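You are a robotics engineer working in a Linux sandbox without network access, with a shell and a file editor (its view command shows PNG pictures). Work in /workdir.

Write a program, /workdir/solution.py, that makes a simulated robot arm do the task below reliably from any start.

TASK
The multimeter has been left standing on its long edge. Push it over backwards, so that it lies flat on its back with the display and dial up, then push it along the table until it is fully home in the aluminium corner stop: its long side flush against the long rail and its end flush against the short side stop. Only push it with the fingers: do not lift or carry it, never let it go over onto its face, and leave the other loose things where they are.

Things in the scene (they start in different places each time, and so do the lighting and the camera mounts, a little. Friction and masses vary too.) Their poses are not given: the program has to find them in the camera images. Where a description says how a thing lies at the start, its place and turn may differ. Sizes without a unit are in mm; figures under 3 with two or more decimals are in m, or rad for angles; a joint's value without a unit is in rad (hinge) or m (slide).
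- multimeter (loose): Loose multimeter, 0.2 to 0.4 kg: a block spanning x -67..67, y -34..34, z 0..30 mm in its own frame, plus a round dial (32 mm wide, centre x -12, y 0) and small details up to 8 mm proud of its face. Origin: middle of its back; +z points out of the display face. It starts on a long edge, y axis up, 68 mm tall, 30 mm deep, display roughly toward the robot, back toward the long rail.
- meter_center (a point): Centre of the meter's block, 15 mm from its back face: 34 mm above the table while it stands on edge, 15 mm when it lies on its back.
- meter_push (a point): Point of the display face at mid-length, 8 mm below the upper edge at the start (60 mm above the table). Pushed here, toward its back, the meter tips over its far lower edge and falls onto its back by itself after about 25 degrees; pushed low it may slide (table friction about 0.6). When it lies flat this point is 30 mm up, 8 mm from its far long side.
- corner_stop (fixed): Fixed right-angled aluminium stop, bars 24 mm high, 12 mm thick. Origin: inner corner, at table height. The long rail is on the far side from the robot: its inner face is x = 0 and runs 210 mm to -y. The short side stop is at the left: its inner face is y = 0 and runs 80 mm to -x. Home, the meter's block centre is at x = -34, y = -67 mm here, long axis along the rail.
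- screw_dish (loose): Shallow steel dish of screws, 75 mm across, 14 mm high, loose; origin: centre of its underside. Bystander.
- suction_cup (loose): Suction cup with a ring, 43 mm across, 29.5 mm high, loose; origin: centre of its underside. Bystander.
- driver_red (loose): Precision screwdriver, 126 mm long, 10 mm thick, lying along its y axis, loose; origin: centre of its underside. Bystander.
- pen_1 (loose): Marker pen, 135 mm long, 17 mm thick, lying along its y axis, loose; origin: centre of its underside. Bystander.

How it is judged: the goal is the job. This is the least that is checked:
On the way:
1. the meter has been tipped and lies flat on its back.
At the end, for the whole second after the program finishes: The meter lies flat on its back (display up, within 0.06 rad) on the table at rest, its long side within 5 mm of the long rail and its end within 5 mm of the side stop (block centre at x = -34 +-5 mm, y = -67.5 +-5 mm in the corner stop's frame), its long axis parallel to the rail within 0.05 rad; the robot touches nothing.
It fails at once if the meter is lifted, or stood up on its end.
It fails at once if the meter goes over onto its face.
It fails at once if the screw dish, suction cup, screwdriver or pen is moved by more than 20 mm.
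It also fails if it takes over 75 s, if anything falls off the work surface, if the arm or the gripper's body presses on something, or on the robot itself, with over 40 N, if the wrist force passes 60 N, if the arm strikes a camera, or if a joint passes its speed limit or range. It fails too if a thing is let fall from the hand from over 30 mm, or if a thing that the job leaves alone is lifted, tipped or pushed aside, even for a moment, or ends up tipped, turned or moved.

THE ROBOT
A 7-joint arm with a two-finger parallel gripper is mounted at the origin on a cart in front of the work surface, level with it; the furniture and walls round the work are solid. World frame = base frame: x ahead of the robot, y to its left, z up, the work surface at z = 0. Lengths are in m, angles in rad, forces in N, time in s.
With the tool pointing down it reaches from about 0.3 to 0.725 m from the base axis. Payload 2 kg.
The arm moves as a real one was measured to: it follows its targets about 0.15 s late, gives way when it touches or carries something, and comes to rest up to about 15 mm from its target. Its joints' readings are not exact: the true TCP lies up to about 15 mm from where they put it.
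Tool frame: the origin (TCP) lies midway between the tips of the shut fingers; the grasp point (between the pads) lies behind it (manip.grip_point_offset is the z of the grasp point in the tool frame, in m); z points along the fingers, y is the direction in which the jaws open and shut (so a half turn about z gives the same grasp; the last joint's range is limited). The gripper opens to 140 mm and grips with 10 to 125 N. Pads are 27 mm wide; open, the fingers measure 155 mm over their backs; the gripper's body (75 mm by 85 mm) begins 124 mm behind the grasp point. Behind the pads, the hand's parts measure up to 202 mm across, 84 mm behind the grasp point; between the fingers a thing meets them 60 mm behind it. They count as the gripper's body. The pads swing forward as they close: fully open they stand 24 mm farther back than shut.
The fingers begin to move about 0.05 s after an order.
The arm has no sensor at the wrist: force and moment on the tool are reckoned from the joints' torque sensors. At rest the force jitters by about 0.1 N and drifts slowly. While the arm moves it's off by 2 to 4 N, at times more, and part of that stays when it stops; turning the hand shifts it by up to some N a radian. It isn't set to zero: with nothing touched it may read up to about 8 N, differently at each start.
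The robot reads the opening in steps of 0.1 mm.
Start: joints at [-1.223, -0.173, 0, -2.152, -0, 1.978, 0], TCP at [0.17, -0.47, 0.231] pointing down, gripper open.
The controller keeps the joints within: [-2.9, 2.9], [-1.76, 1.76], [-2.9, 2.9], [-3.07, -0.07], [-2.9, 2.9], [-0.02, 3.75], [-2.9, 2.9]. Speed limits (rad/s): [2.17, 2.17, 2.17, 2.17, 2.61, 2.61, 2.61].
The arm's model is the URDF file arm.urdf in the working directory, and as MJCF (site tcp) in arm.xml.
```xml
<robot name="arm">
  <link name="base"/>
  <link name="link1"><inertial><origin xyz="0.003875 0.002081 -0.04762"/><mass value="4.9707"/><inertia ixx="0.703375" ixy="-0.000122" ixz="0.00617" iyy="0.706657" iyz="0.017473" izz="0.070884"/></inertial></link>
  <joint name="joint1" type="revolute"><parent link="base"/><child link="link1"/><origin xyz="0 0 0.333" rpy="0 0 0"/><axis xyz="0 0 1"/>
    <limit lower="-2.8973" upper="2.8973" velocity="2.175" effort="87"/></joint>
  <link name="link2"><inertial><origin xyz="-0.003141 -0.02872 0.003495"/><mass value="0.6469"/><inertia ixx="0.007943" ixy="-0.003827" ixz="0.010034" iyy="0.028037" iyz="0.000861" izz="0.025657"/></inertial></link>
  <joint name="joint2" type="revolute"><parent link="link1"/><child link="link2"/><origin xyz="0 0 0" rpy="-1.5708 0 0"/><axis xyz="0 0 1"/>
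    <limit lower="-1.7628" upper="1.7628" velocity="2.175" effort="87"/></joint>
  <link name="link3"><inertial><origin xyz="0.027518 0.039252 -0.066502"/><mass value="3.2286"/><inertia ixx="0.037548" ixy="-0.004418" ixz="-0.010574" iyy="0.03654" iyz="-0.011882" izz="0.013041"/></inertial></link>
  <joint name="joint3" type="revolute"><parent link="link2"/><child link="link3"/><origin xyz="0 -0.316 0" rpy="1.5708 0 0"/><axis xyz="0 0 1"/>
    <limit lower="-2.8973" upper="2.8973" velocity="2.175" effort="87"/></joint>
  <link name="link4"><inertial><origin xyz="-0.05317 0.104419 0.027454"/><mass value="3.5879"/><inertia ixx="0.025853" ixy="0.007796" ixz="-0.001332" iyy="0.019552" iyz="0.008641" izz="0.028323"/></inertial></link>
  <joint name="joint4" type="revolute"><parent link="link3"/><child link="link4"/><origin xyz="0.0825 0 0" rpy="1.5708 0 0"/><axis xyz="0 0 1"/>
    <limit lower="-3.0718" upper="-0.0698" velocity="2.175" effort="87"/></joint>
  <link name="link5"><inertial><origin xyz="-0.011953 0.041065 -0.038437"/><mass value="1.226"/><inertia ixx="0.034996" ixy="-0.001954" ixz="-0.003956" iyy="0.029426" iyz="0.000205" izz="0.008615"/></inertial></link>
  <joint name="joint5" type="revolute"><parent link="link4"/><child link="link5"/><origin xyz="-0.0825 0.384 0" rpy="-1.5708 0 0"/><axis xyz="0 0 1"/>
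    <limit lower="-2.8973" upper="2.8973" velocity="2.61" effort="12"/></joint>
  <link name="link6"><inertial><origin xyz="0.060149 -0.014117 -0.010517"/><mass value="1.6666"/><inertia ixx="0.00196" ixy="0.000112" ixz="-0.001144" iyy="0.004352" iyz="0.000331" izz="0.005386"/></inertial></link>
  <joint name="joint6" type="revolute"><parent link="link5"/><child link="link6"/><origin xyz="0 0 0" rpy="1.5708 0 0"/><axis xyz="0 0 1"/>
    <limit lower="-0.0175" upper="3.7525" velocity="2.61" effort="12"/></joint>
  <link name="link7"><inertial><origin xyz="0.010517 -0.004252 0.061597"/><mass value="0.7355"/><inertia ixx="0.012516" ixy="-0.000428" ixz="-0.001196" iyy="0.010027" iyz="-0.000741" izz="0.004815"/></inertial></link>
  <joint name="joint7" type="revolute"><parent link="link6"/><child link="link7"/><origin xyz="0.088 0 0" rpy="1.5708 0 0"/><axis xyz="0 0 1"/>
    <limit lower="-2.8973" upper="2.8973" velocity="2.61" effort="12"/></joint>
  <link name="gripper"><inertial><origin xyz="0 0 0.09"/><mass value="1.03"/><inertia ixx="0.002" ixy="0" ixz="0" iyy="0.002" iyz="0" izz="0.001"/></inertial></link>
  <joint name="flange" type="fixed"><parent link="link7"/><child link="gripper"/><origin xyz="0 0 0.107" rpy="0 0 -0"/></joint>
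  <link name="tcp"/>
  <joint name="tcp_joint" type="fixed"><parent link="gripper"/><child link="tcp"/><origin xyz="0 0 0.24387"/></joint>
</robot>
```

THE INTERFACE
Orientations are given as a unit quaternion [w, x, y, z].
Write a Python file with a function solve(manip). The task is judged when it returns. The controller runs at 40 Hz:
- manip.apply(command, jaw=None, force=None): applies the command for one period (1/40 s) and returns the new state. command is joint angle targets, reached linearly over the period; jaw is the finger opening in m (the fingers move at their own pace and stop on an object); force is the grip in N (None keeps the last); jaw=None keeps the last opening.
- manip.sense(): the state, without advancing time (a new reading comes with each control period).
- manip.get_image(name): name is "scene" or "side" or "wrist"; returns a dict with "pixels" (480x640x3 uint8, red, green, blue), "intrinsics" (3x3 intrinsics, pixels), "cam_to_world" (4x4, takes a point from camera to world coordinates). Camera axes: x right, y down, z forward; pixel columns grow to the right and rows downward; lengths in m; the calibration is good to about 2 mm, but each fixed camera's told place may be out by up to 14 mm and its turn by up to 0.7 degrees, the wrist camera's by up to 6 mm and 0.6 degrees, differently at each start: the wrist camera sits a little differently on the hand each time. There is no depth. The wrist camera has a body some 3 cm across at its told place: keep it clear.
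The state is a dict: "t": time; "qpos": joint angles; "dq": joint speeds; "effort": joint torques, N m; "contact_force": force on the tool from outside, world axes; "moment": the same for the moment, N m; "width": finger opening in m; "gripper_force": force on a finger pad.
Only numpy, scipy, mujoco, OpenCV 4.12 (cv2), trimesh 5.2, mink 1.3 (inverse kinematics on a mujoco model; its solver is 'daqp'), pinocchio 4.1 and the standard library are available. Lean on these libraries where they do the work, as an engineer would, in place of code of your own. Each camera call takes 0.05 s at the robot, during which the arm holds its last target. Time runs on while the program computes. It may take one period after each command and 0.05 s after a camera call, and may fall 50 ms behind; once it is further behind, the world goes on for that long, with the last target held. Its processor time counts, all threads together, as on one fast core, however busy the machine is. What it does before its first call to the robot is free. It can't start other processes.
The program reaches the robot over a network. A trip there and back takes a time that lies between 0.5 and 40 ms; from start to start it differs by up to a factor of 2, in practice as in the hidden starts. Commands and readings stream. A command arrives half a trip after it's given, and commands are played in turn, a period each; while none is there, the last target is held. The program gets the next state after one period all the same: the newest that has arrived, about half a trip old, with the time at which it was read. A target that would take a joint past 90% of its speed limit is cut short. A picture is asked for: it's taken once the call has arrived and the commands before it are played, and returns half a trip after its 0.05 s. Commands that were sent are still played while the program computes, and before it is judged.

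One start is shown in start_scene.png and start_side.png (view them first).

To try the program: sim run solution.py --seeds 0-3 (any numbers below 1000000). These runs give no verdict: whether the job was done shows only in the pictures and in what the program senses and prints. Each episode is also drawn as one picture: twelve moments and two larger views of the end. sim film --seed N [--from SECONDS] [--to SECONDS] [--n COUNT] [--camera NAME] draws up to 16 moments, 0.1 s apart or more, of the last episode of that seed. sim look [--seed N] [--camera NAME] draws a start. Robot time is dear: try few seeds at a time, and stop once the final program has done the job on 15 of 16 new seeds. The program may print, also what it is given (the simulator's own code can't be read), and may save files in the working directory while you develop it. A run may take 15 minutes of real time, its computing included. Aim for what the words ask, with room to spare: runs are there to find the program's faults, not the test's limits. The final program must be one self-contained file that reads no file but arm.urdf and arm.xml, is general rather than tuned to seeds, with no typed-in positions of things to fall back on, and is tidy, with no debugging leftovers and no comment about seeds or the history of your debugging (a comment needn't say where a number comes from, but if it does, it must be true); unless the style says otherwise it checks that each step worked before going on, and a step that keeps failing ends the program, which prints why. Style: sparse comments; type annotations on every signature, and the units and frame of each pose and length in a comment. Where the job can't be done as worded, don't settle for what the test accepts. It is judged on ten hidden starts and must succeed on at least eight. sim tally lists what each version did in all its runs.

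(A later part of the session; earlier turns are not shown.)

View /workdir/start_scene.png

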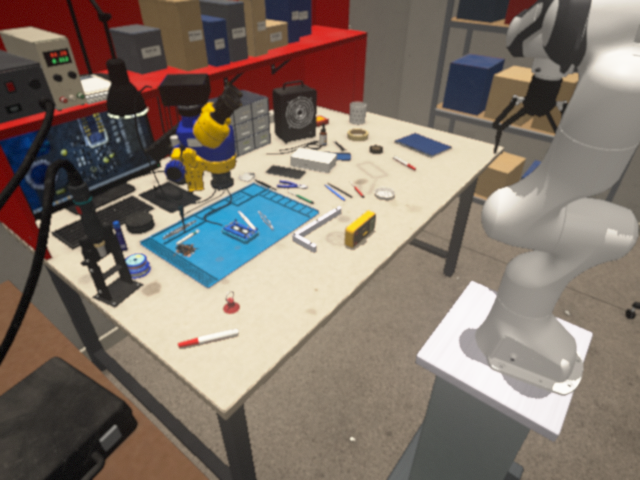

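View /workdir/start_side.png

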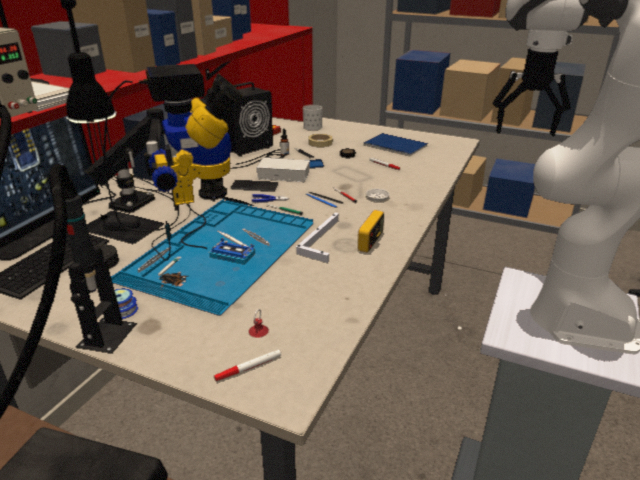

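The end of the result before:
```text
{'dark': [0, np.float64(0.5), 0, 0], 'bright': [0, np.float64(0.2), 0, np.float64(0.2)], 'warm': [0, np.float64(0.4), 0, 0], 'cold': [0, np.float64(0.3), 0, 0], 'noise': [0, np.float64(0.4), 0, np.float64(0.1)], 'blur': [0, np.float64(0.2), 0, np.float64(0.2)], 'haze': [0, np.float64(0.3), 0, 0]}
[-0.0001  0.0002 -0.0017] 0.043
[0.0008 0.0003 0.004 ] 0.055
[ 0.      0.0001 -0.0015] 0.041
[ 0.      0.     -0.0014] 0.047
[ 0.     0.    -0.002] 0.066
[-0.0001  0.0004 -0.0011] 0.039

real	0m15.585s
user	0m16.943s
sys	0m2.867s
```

```bash
cd /workdir; sed -n '1,48p;225,420p' solution.py; sim run solution.py --seeds 200-207
```

```text
"""Tip the multimeter onto its back and push it home into the corner stop.

Lengths are in m, angles in rad, forces in N and times in s. "World" is the robot's base
frame as the joint readings put it.
"""
from collections import Counter, deque
from dataclasses import dataclass
from itertools import permutations, product
from typing import Any, Callable

import cv2
import mink
import mujoco
import numpy as np
from scipy.optimize import least_squares

PERIOD = 1 / 40
LAG_PERIODS = 7
TIME_LIMIT = 75.0
PUSH_AND_LOOK_TIME = 13.0
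MAX_TRIES = 3

# Meter, m: its block, the rounding of its corners and edges, and how far the dial stands proud.
LENGTH, WIDTH, DEPTH = 0.134, 0.068, 0.030
CORNER_RADIUS, EDGE_RADIUS, DIAL_HEIGHT = 0.011, 0.005, 0.008
YELLOW_CUTS = ((175, 45), (150, 25), (120, 40))  # least saturation and value of its case, 0..255
# Stop frame, m: the screw heads on top of the bars, as measured in wrist pictures.
SCREWS = np.array([[0.006, 0.006, 0.025], [0.006, -0.1905, 0.025],
                   [0.006, -0.0945, 0.025], [-0.062, 0.006, 0.025]])

# Tool frame, m: pad sizes, and the inner tip corners nearest the camera with the jaws fully open.
PAD_HALF_WIDTH, PAD_THICKNESS = 0.0135, 0.0075
OPEN, SPREAD, SHUT = 0.140, 0.080, 0.0
OPEN_SETBACK = 0.024
OPEN_TIPS = np.array([[-PAD_HALF_WIDTH, OPEN / 2, -OPEN_SETBACK],
                      [-PAD_HALF_WIDTH, -OPEN / 2, -OPEN_SETBACK]])

# Heights of the fingertips above the table, m.
LOOK_HEIGHT, TRAVEL_HEIGHT, TIP_HEIGHT, SLIDE_HEIGHT = 0.21, 0.10, 0.058, 0.014
STANDOFF = 0.012  # m between the fingers and the meter before a push
BACK_OFF = 0.022  # m that the fingers retreat after a push
OVERTRAVEL = 0.016  # m, the most that a push feels on past the expected contact with the stop
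CONTACT_FORCE = 10.0
HOME_GAP, HOME_TURN = 0.0015, 0.012  # m and rad, stop frame: counts as flush
NEAR_GAP, NEAR_TURN = 0.005, 0.05  # m and rad, stop frame: close enough to slide along the rail


class Failure(Exception):
    """
    zoom, half = 4, 26
    corners = []
    for expected, inward in zip(picture.project(tips), (1, -1)):
        u0, v0 = expected.round().astype(int) - half
        window = cv2.resize(backlit[v0:v0 + 2 * half, u0:u0 + 2 * half], None, fx=zoom, fy=zoom,
                            interpolation=cv2.INTER_CUBIC)
        dark = window < np.mean(np.percentile(window, (3, 60)))
        _, labels = cv2.connectedComponents(dark.astype(np.uint8))
        touching = labels[-1][labels[-1] > 0]
        if not len(touching):
            return None
        v, u = np.nonzero(labels == np.bincount(touching).argmax())
        edge = inward * (inward * u[v < v.min() + 4 * zoom]).max()
        corners.append((np.array([edge + 0.5 + inward / 2, v.min()]) / zoom) - 0.5 + (u0, v0))
    fit = least_squares(lambda s: (picture.project(tips - picture.pose[:3, :3] @ s) - corners).ravel(), np.zeros(3))
    return fit.x if np.linalg.norm(fit.x) < 0.015 and np.abs(fit.fun).max() < 3 else None


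class Arm:
    """Moves the TCP (m, world) with the fingers pointing down; yaw (rad) is that of the tool's x axis."""

    def __init__(self, manip: Any) -> None:
        model = mujoco.MjModel.from_xml_path("arm.xml")
        self.manip = manip
        self.plan, self.measured = mink.Configuration(model), mink.Configuration(model)
        self.task = mink.FrameTask("tcp", "site", position_cost=1.0, orientation_cost=0.5)
        self.elbow = mink.PostureTask(model, cost=np.array([0, 0, 0.05, 0, 0, 0, 0]))
        self.elbow.set_target(np.zeros(7))
        self.limits = [mink.ConfigurationLimit(model, min_distance_from_limits=0.05),
                       mink.VelocityLimit(model, {f"joint{i}": 1.4 for i in range(1, 8)})]
        self.state = manip.sense()
        self.plan.update(self.state["qpos"])
        tool = self.tool()
        self.point, self.yaw, self.jaw = tool[:3, 3], float(np.arctan2(tool[1, 0], tool[0, 0])), OPEN
        self.sent = deque([self.plan.q] * LAG_PERIODS, maxlen=LAG_PERIODS)
        self.forces = deque([self.state["contact_force"]], maxlen=6)
        self.rest_force = self.state["contact_force"]
        self.trim = np.zeros(7)

    def tare(self) -> None:
        self.rest_force = np.mean(self.forces, axis=0)

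    def tool(self) -> np.ndarray:
        """Measured tool-to-world transform, m."""
        self.measured.update(self.state["qpos"])
        return self.measured.get_transform_frame_to_world("tcp", "site").as_matrix()

    def step(self, point: np.ndarray, yaw: float, trimming: bool = True) -> None:
        self.point, self.yaw = point, yaw
        rotation = mink.SO3.from_matrix(turn(yaw) @ np.diag([1.0, -1.0, -1.0]))
        self.task.set_target(mink.SE3.from_rotation_and_translation(rotation, point))
        velocity = mink.solve_ik(self.plan, [self.task, self.elbow], PERIOD, "daqp", damping=1e-5, limits=self.limits)
        self.plan.integrate_inplace(velocity, PERIOD)
        self.sent.append(self.plan.q)
        if trimming:  # integral action against joint friction and sag
            error = np.clip(self.sent[0] - self.state["qpos"], -0.007, 0.007)
            self.trim = np.clip(self.trim + 2.0 * PERIOD * error, -0.03, 0.03)
        self.state = self.manip.apply(self.plan.q + self.trim, jaw=self.jaw)
        self.forces.append(self.state["contact_force"])

    def hold(self, duration: float, trimming: bool = True) -> None:
        for _ in range(round(duration / PERIOD)):
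            self.step(self.point, self.yaw, trimming)

    def follow(self, path: Callable[[float], np.ndarray], yaw: float, duration: float,
               guard: np.ndarray | None = None, dwell: float = 0.0) -> bool:
        """Trace path(0..1), then dwell; False if cut short by resistance along the world direction `guard`."""
        start_yaw = self.yaw
        steps = int(np.ceil(duration / PERIOD))
        for i in range(1, steps + round(dwell / PERIOD) + 1):
            u = ease(min(i / steps, 1.0))
            self.step(path(u), start_yaw + u * (yaw - start_yaw))
            if guard is not None and (self.rest_force - np.mean(self.forces, axis=0)) @ guard > CONTACT_FORCE:
                return False
        return True

    def move(self, point: np.ndarray, speed: float, yaw: float | None = None,
             guarded: bool = False, dwell: float = 0.0) -> bool:
        """Straight move at a mean speed in m/s; False if a guarded move met resistance."""
        start, travel = self.point, point - self.point
        yaw = self.yaw if yaw is None else yaw
        distance = np.linalg.norm(travel)
        duration = max(distance / speed, abs(yaw - self.yaw) / 0.7, 0.5)
        return self.follow(lambda u: start + u * travel, yaw, duration, travel / distance if guarded else None, dwell)


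class Job:
    def __init__(self, manip: Any) -> None:
        self.arm = Arm(manip)
        self.manip = manip
        self.mount_shift = np.zeros(3)  # m, wrist camera frame

    def picture(self, name: str) -> Picture:
        image = self.manip.get_image(name)
        pose = np.array(image["cam_to_world"])
        if name == "wrist":
            pose[:3, 3] += pose[:3, :3] @ self.mount_shift
        return Picture(image["pixels"], image["intrinsics"], pose)

    def view(self, point: np.ndarray, yaw: float) -> Picture:
        """Wrist picture with the jaws open and the TCP at rest at `point` (m, world)."""
        self.arm.jaw = OPEN
        self.arm.move(point, 0.22, yaw)
        self.arm.hold(0.55, trimming=False)
        return self.picture("wrist")

    def first_look(self) -> Frame:
        """Bring the hand over the meter, calibrate the wrist camera, and return the viewpoint (world)."""
        sightings = [p for name in ("scene", "side") if (p := spot_meter(self.picture(name))) is not None]
        if not sightings:
            raise Failure("the fixed cameras do not show the meter")
        x, y, _ = np.mean(sightings, axis=0)
        viewpoint = Frame(np.array([x + 0.13, y + 0.04, LOOK_HEIGHT]), 0.0)
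        backlit = cv2.cvtColor(self.picture("wrist").pixels, cv2.COLOR_RGB2GRAY)
        for sideways in (0.0, 0.03, -0.03):
            picture = self.view(viewpoint.place([0, sideways, 0]), viewpoint.yaw)
            backlit = np.maximum(backlit, cv2.cvtColor(picture.pixels, cv2.COLOR_RGB2GRAY))
            tool = self.arm.tool()
            shift = mount_error(picture, backlit, OPEN_TIPS @ tool[:3, :3].T + tool[:3, 3])
            if shift is not None:
                self.mount_shift = shift
                return viewpoint
        raise Failure("the wrist camera cannot make out the fingertips")

    def look(self, viewpoint: Frame) -> Scene:
        """Find the meter and the stop from the viewpoint (world), or from near it."""
        for offset in ((0, 0, 0), (0.02, 0.03, 0.02), (-0.02, -0.03, 0.04), (0.04, -0.02, 0.05)):
            picture = self.view(viewpoint.place(offset), viewpoint.yaw)
            scene = read_scene(picture)
            if scene is None:
                continue
            if not scene.standing and not shows_face(picture, scene.meter):
                raise Failure("the meter lies on its face")
            return scene
        raise Failure("the wrist camera cannot make out the meter and the stop")

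    def lower(self, tips: np.ndarray, yaw: float, jaw: float, table: float) -> None:
        """Bring the fingertips down at `tips` (m, world), over a table at world z `table` (m)."""
        setback = OPEN_SETBACK * (jaw / OPEN) ** 2.4
        above = np.array([*tips[:2], table + TRAVEL_HEIGHT])
        self.arm.jaw = jaw
        self.arm.move(above, 0.16, yaw, dwell=0.35)
        self.arm.tare()
        descent = above[2] - tips[2] + setback
        if not self.arm.move(above - [0, 0, descent], descent / 1.4, guarded=True, dwell=0.3):
            self.arm.move(above, 0.1)
            raise Failure("the fingers met something on the way down")
        self.arm.tare()

    def withdraw(self, direction: np.ndarray, table: float) -> None:
        """Back off against the push direction (world), then rise clear of a table at world z `table` (m)."""
        back = np.array([*self.arm.tool()[:2, 3], self.arm.point[2]]) - BACK_OFF * direction
        self.arm.move(back, 0.05, dwell=0.2)
        self.arm.move(np.array([*back[:2], table + TRAVEL_HEIGHT]) - STANDOFF * direction, 0.12)

    def tip(self, scene: Scene) -> None:
        """Push the face high up, either side of the dial, along its arc about the far lower edge."""
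        meter, table = scene.meter, scene.stop.origin[2]
        touch = -DEPTH / 2 - PAD_HALF_WIDTH
        self.lower(meter.place([touch - DIAL_HEIGHT - STANDOFF, 0, TIP_HEIGHT]), meter.yaw, SPREAD, table)
        forward = turn(meter.yaw)[:, 0]
        self.arm.move(self.arm.point + (DIAL_HEIGHT + STANDOFF) * forward, 0.03, guarded=True)
        start = self.arm.point

        def arc(u: float) -> np.ndarray:
            c, s = np.cos(0.65 * u), np.sin(0.65 * u)
            return start + (DEPTH * (1 - c) + TIP_HEIGHT * s) * forward + [0, 0, DEPTH * s - TIP_HEIGHT * (1 - c)]

        self.arm.follow(arc, meter.yaw, 1.8, guard=forward, dwell=0.4)
        self.withdraw(forward, table)

    def slide(self, scene: Scene, start: tuple[float, float], end: tuple[float, float], jaw: float) -> None:
        """Push with the TCP from start to end (m, stop frame), then creep on until the meter is held up."""
        stop, table = scene.stop, scene.stop.origin[2]
        self.lower(stop.place([*start, SLIDE_HEIGHT]), stop.yaw, jaw, table)
        travel = turn(stop.yaw) @ [end[0] - start[0], end[1] - start[1], 0]
        distance = np.linalg.norm(travel)
        direction = travel / distance
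        if self.arm.move(self.arm.point + travel, distance / (0.7 + distance / 0.045), guarded=True):
            self.arm.move(self.arm.point + OVERTRAVEL * direction, 0.008, guarded=True, dwell=0.3)
        self.withdraw(direction, table)

    def push_to_rail(self, scene: Scene) -> None:
        """Spread fingers on the near long side square the meter up as they push it."""
        meter = scene.meter.seen_from(scene.stop)
        reach = SPREAD / 2 + PAD_THICKNESS
        y = min(meter.origin[1], -LENGTH / 2)
        near_side = meter.origin[0] - WIDTH / 2 / np.cos(meter.yaw) - reach * abs(np.tan(meter.yaw))
        self.slide(scene, (near_side - STANDOFF - PAD_HALF_WIDTH, y), (-WIDTH - PAD_HALF_WIDTH, y), SPREAD)

    def push_to_side_stop(self, scene: Scene) -> None:
        """Shut fingers push the end, off centre and slanting in, so that the meter hugs the rail."""
        start_y = scene.outline()[:, 1].min() - STANDOFF - PAD_THICKNESS
        end_x, end_y = -WIDTH / 2 - 0.002, -LENGTH - PAD_THICKNESS
        self.slide(scene, (end_x - 0.08 * (end_y - start_y), start_y), (end_x, end_y), SHUT)
seed 200: ran (36.23 s)
  peaks (forces smoothed over 0.04 s; joint_speed as a share of its limit): {'wrist_N': 12.29, 'joint_speed': 0.57}
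  printed:
    The meter is home: 0.2 mm from the rail, 0.1 mm from the side stop, turned -0.000 rad.
seed 201: ran (35.31 s)
  peaks (forces smoothed over 0.04 s; joint_speed as a share of its limit): {'wrist_N': 11.56, 'joint_speed': 0.52}
  printed:
    The meter is home: -0.1 mm from the rail, 0.1 mm from the side stop, turned -0.001 rad.
seed 202: ran (35.97 s)
  peaks (forces smoothed over 0.04 s; joint_speed as a share of its limit): {'wrist_N': 10.67, 'joint_speed': 0.53}
  printed:
    The meter is home: 0.1 mm from the rail, 0.2 mm from the side stop, turned 0.001 rad.
seed 203: ran (36.18 s)
  peaks (forces smoothed over 0.04 s; joint_speed as a share of its limit): {'wrist_N': 13.35, 'joint_speed': 0.58}
  printed:
    The meter is home: 0.3 mm from the rail, 0.3 mm from the side stop, turned -0.003 rad.
seed 204: ran (44.04 s)
  peaks (forces smoothed over 0.04 s; joint_speed as a share of its limit): {'wrist_N': 12.77, 'joint_speed': 0.56}
  printed:
    The meter is home: 0.2 mm from the rail, 0.0 mm from the side stop, turned 0.000 rad.
seed 205: ran (36.57 s)
  peaks (forces smoothed over 0.04 s; joint_speed as a share of its limit): {'wrist_N': 13.32, 'joint_speed': 0.53}
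  printed:
    The meter is home: 0.2 mm from the rail, 0.1 mm from the side stop, turned 0.001 rad.
seed 206: ran (36.19 s)
  peaks (forces smoothed over 0.04 s; joint_speed as a share of its limit): {'wrist_N': 13.56, 'joint_speed': 0.56}
  printed:
    The meter is home: 0.7 mm from the rail, 0.6 mm from the side stop, turned 0.006 rad.
seed 207: ran (36.15 s)
  peaks (forces smoothed over 0.04 s; joint_speed as a share of its limit): {'wrist_N': 11.85, 'joint_speed': 0.55}
  printed:
    The meter is home: -0.1 mm from the rail, 0.4 mm from the side stop, turned 0.003 rad.
seed 200 drawn, picture: /workdir/pics/film_24_200.png
seed 201 drawn, picture: /workdir/pics/film_24_201.png
seed 202 drawn, picture: /workdir/pics/film_24_202.png
seed 203 drawn, picture: /workdir/pics/film_24_203.png
seed 204 drawn, picture: /workdir/pics/film_24_204.png
seed 205 drawn, picture: /workdir/pics/film_24_205.png
seed 206 drawn, picture: /workdir/pics/film_24_206.png
seed 207 drawn, picture: /workdir/pics/film_24_207.png
8 run
```

```bash
cd /workdir; sim run solution.py --seeds 208-215 | grep -v drawn; python - <<'E'
import cv2,glob,numpy as np
F=[cv2.imread(glob.glob(f'pics/film_*_{s}.png')[0]) for s in range(200,216)]
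t=[f[675:1000,0:600] for f in F]
cv2.imwrite('dev/o.png',cv2.resize(np.vstack([np.hstack(t[i:i+4]) for i in range(0,16,4)]),None,fx=.8,fy=.8,interpolation=cv2.INTER_AREA))
c=lambda a:cv2.resize(a[70:190,60:220],None,fx=1.5,fy=1.5,interpolation=cv2.INTER_CUBIC)
t=[np.hstack([c(f[:225,:300]),c(f[450:675,900:])]) for f in F]
cv2.imwrite('dev/o2.png',np.vstack([np.hstack(t[i:i+4]) for i in range(0,16,4)]))
E
sim tally
```

View /workdir/dev/o.png

View /workdir/dev/o2.png

```text
seed 208: ran (36.06 s)
  peaks (forces smoothed over 0.04 s; joint_speed as a share of its limit): {'wrist_N': 12.53, 'joint_speed': 0.58}
  printed:
    The meter is home: 0.1 mm from the rail, 0.1 mm from the side stop, turned -0.003 rad.
seed 209: ran (43.03 s)
  peaks (forces smoothed over 0.04 s; joint_speed as a share of its limit): {'wrist_N': 15.31, 'joint_speed': 0.57}
  printed:
    The meter is home: -0.0 mm from the rail, 0.2 mm from the side stop, turned -0.003 rad.
seed 210: ran (35.73 s)
  peaks (forces smoothed over 0.04 s; joint_speed as a share of its limit): {'wrist_N': 11.78, 'joint_speed': 0.57}
  printed:
    The meter is home: 0.1 mm from the rail, 0.3 mm from the side stop, turned -0.001 rad.
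seed 211: ran (35.43 s)
  peaks (forces smoothed over 0.04 s; joint_speed as a share of its limit): {'wrist_N': 13.86, 'joint_speed': 0.5}
  printed:
    The meter is home: 0.0 mm from the rail, 0.4 mm from the side stop, turned -0.001 rad.
seed 212: ran (35.75 s)
  peaks (forces smoothed over 0.04 s; joint_speed as a share of its limit): {'wrist_N': 11.18, 'joint_speed': 0.47}
  printed:
    The meter is home: -0.0 mm from the rail, 0.3 mm from the side stop, turned -0.003 rad.
seed 213: ran (36.31 s)
  peaks (forces smoothed over 0.04 s; joint_speed as a share of its limit): {'wrist_N': 13.04, 'joint_speed': 0.54}
  printed:
    The meter is home: -0.1 mm from the rail, 0.2 mm from the side stop, turned -0.000 rad.
seed 214: ran (35.35 s)
  peaks (forces smoothed over 0.04 s; joint_speed as a share of its limit): {'wrist_N': 12.07, 'joint_speed': 0.57}
  printed:
    The meter is home: 0.3 mm from the rail, 0.2 mm from the side stop, turned 0.000 rad.
seed 215: ran (36.27 s)
  peaks (forces smoothed over 0.04 s; joint_speed as a share of its limit): {'wrist_N': 11.76, 'joint_speed': 0.47}
  printed:
    The meter is home: -0.1 mm from the rail, 0.3 mm from the side stop, turned 0.000 rad.
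8 run
version 1, dev/p0.py: 1 runs, on seeds 0; peak wrist force 0 N, highest fall 0 mm, largest shift of a thing to be left alone 0 mm
version 2, dev/p1.py: 3 runs, on seeds 0,10,20; peak wrist force 26 N, highest fall 0 mm, largest shift of a thing to be left alone 0 mm
version 3, dev/t.py: 2 runs, on seeds 0,10; peak wrist force 9 N, highest fall 6 mm, largest shift of a thing to be left alone 0 mm
version 4, dev/t.py: 4 runs, on seeds 11,13,20,22; peak wrist force 11 N, highest fall 8 mm, largest shift of a thing to be left alone 0 mm
version 5, dev/t.py: 6 runs, on seeds 100-105; peak wrist force 14 N, highest fall 10 mm, largest shift of a thing to be left alone 0 mm
version 6, solution.py as it stands: 16 runs, on seeds 200-215; peak wrist force 15 N, highest fall 9 mm, largest shift of a thing to be left alone 0 mm
```

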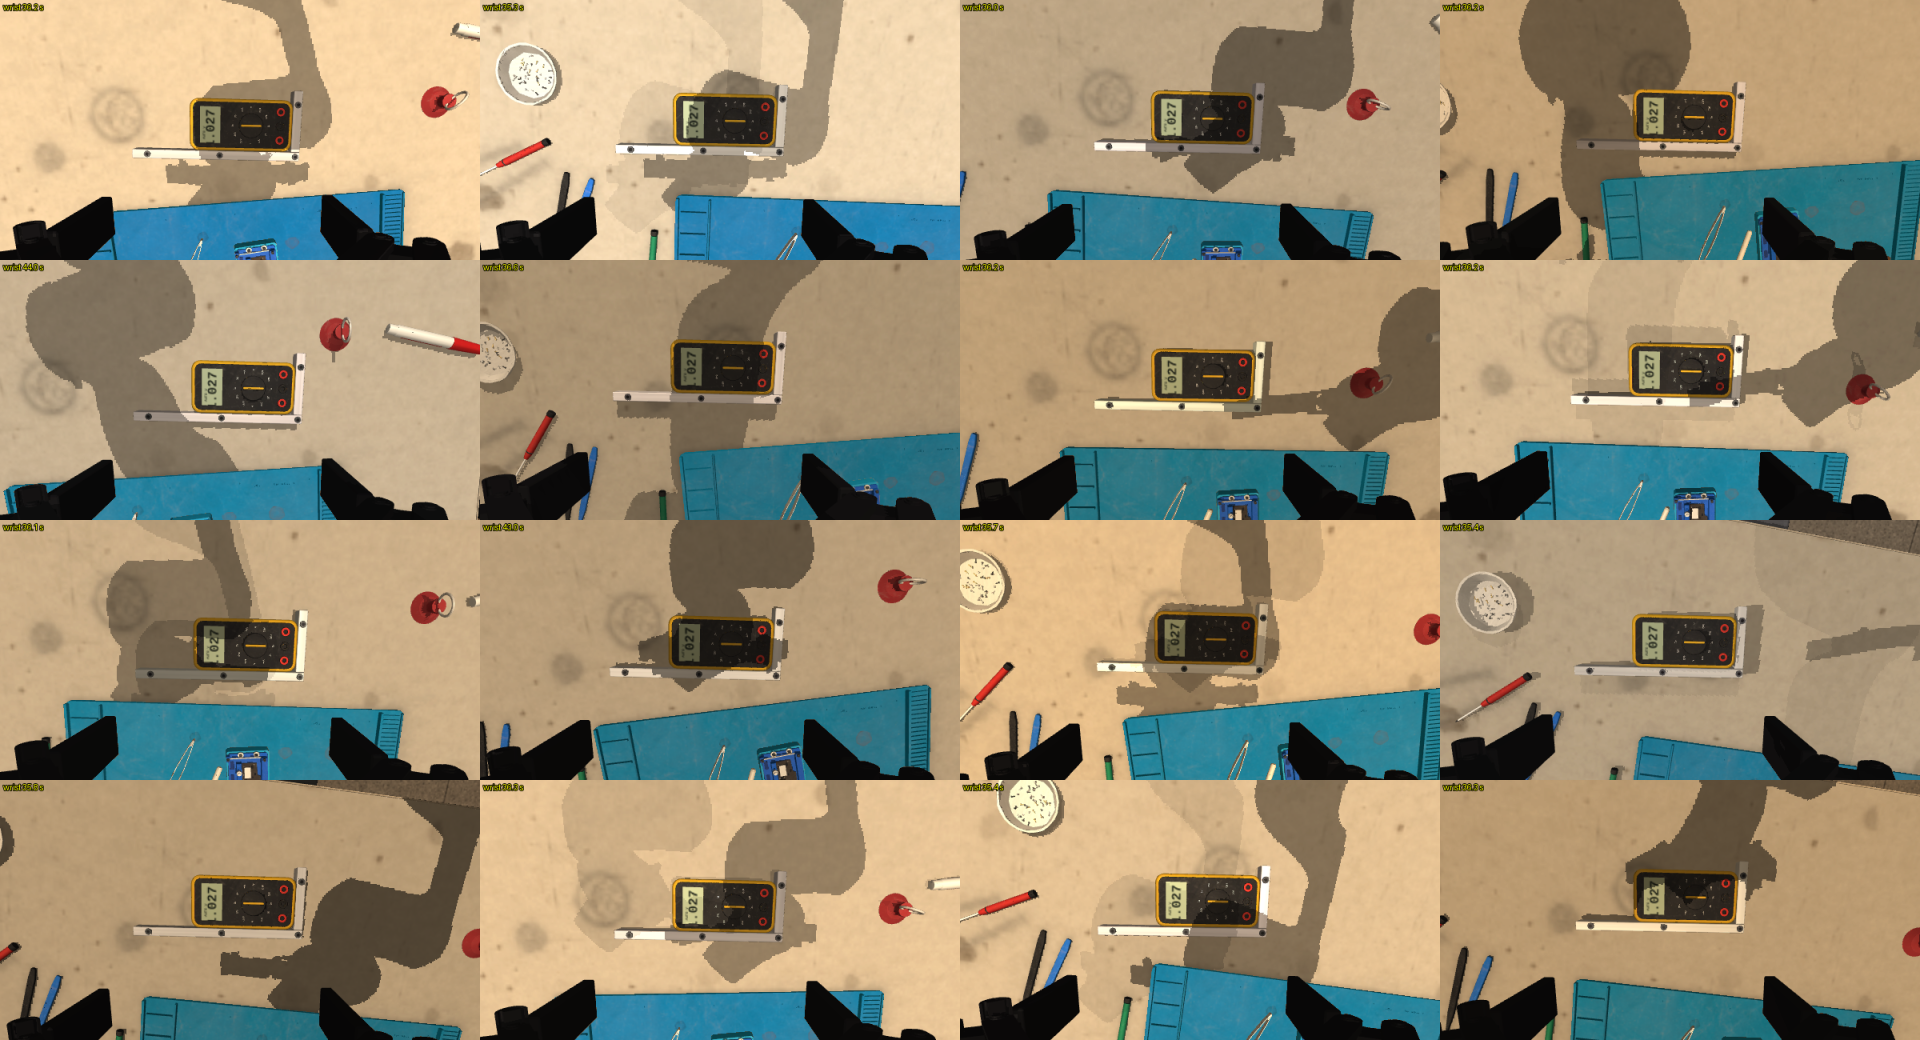

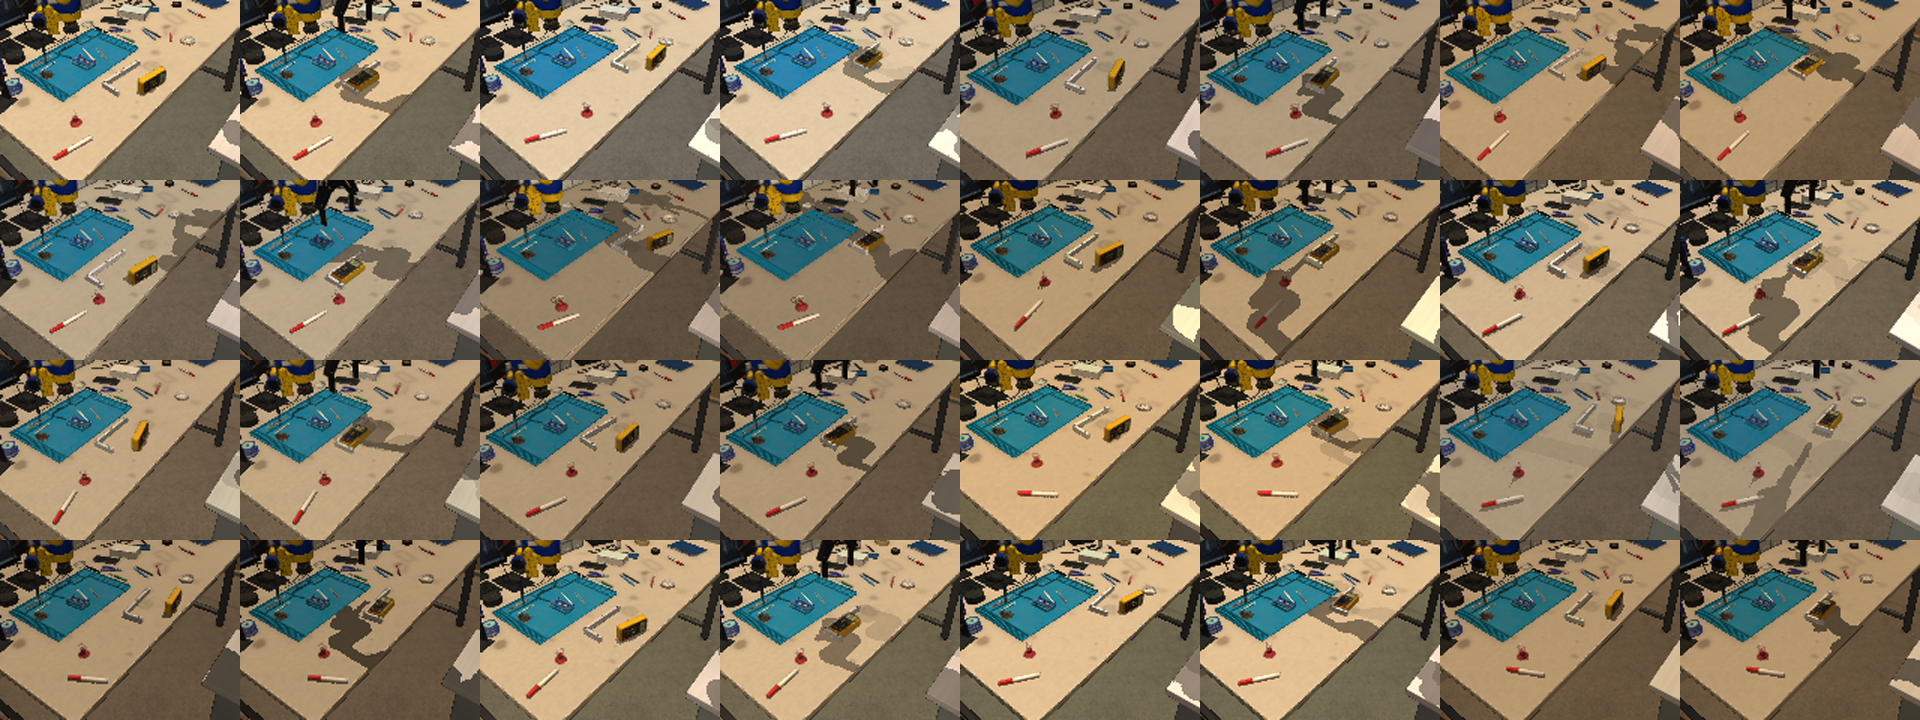

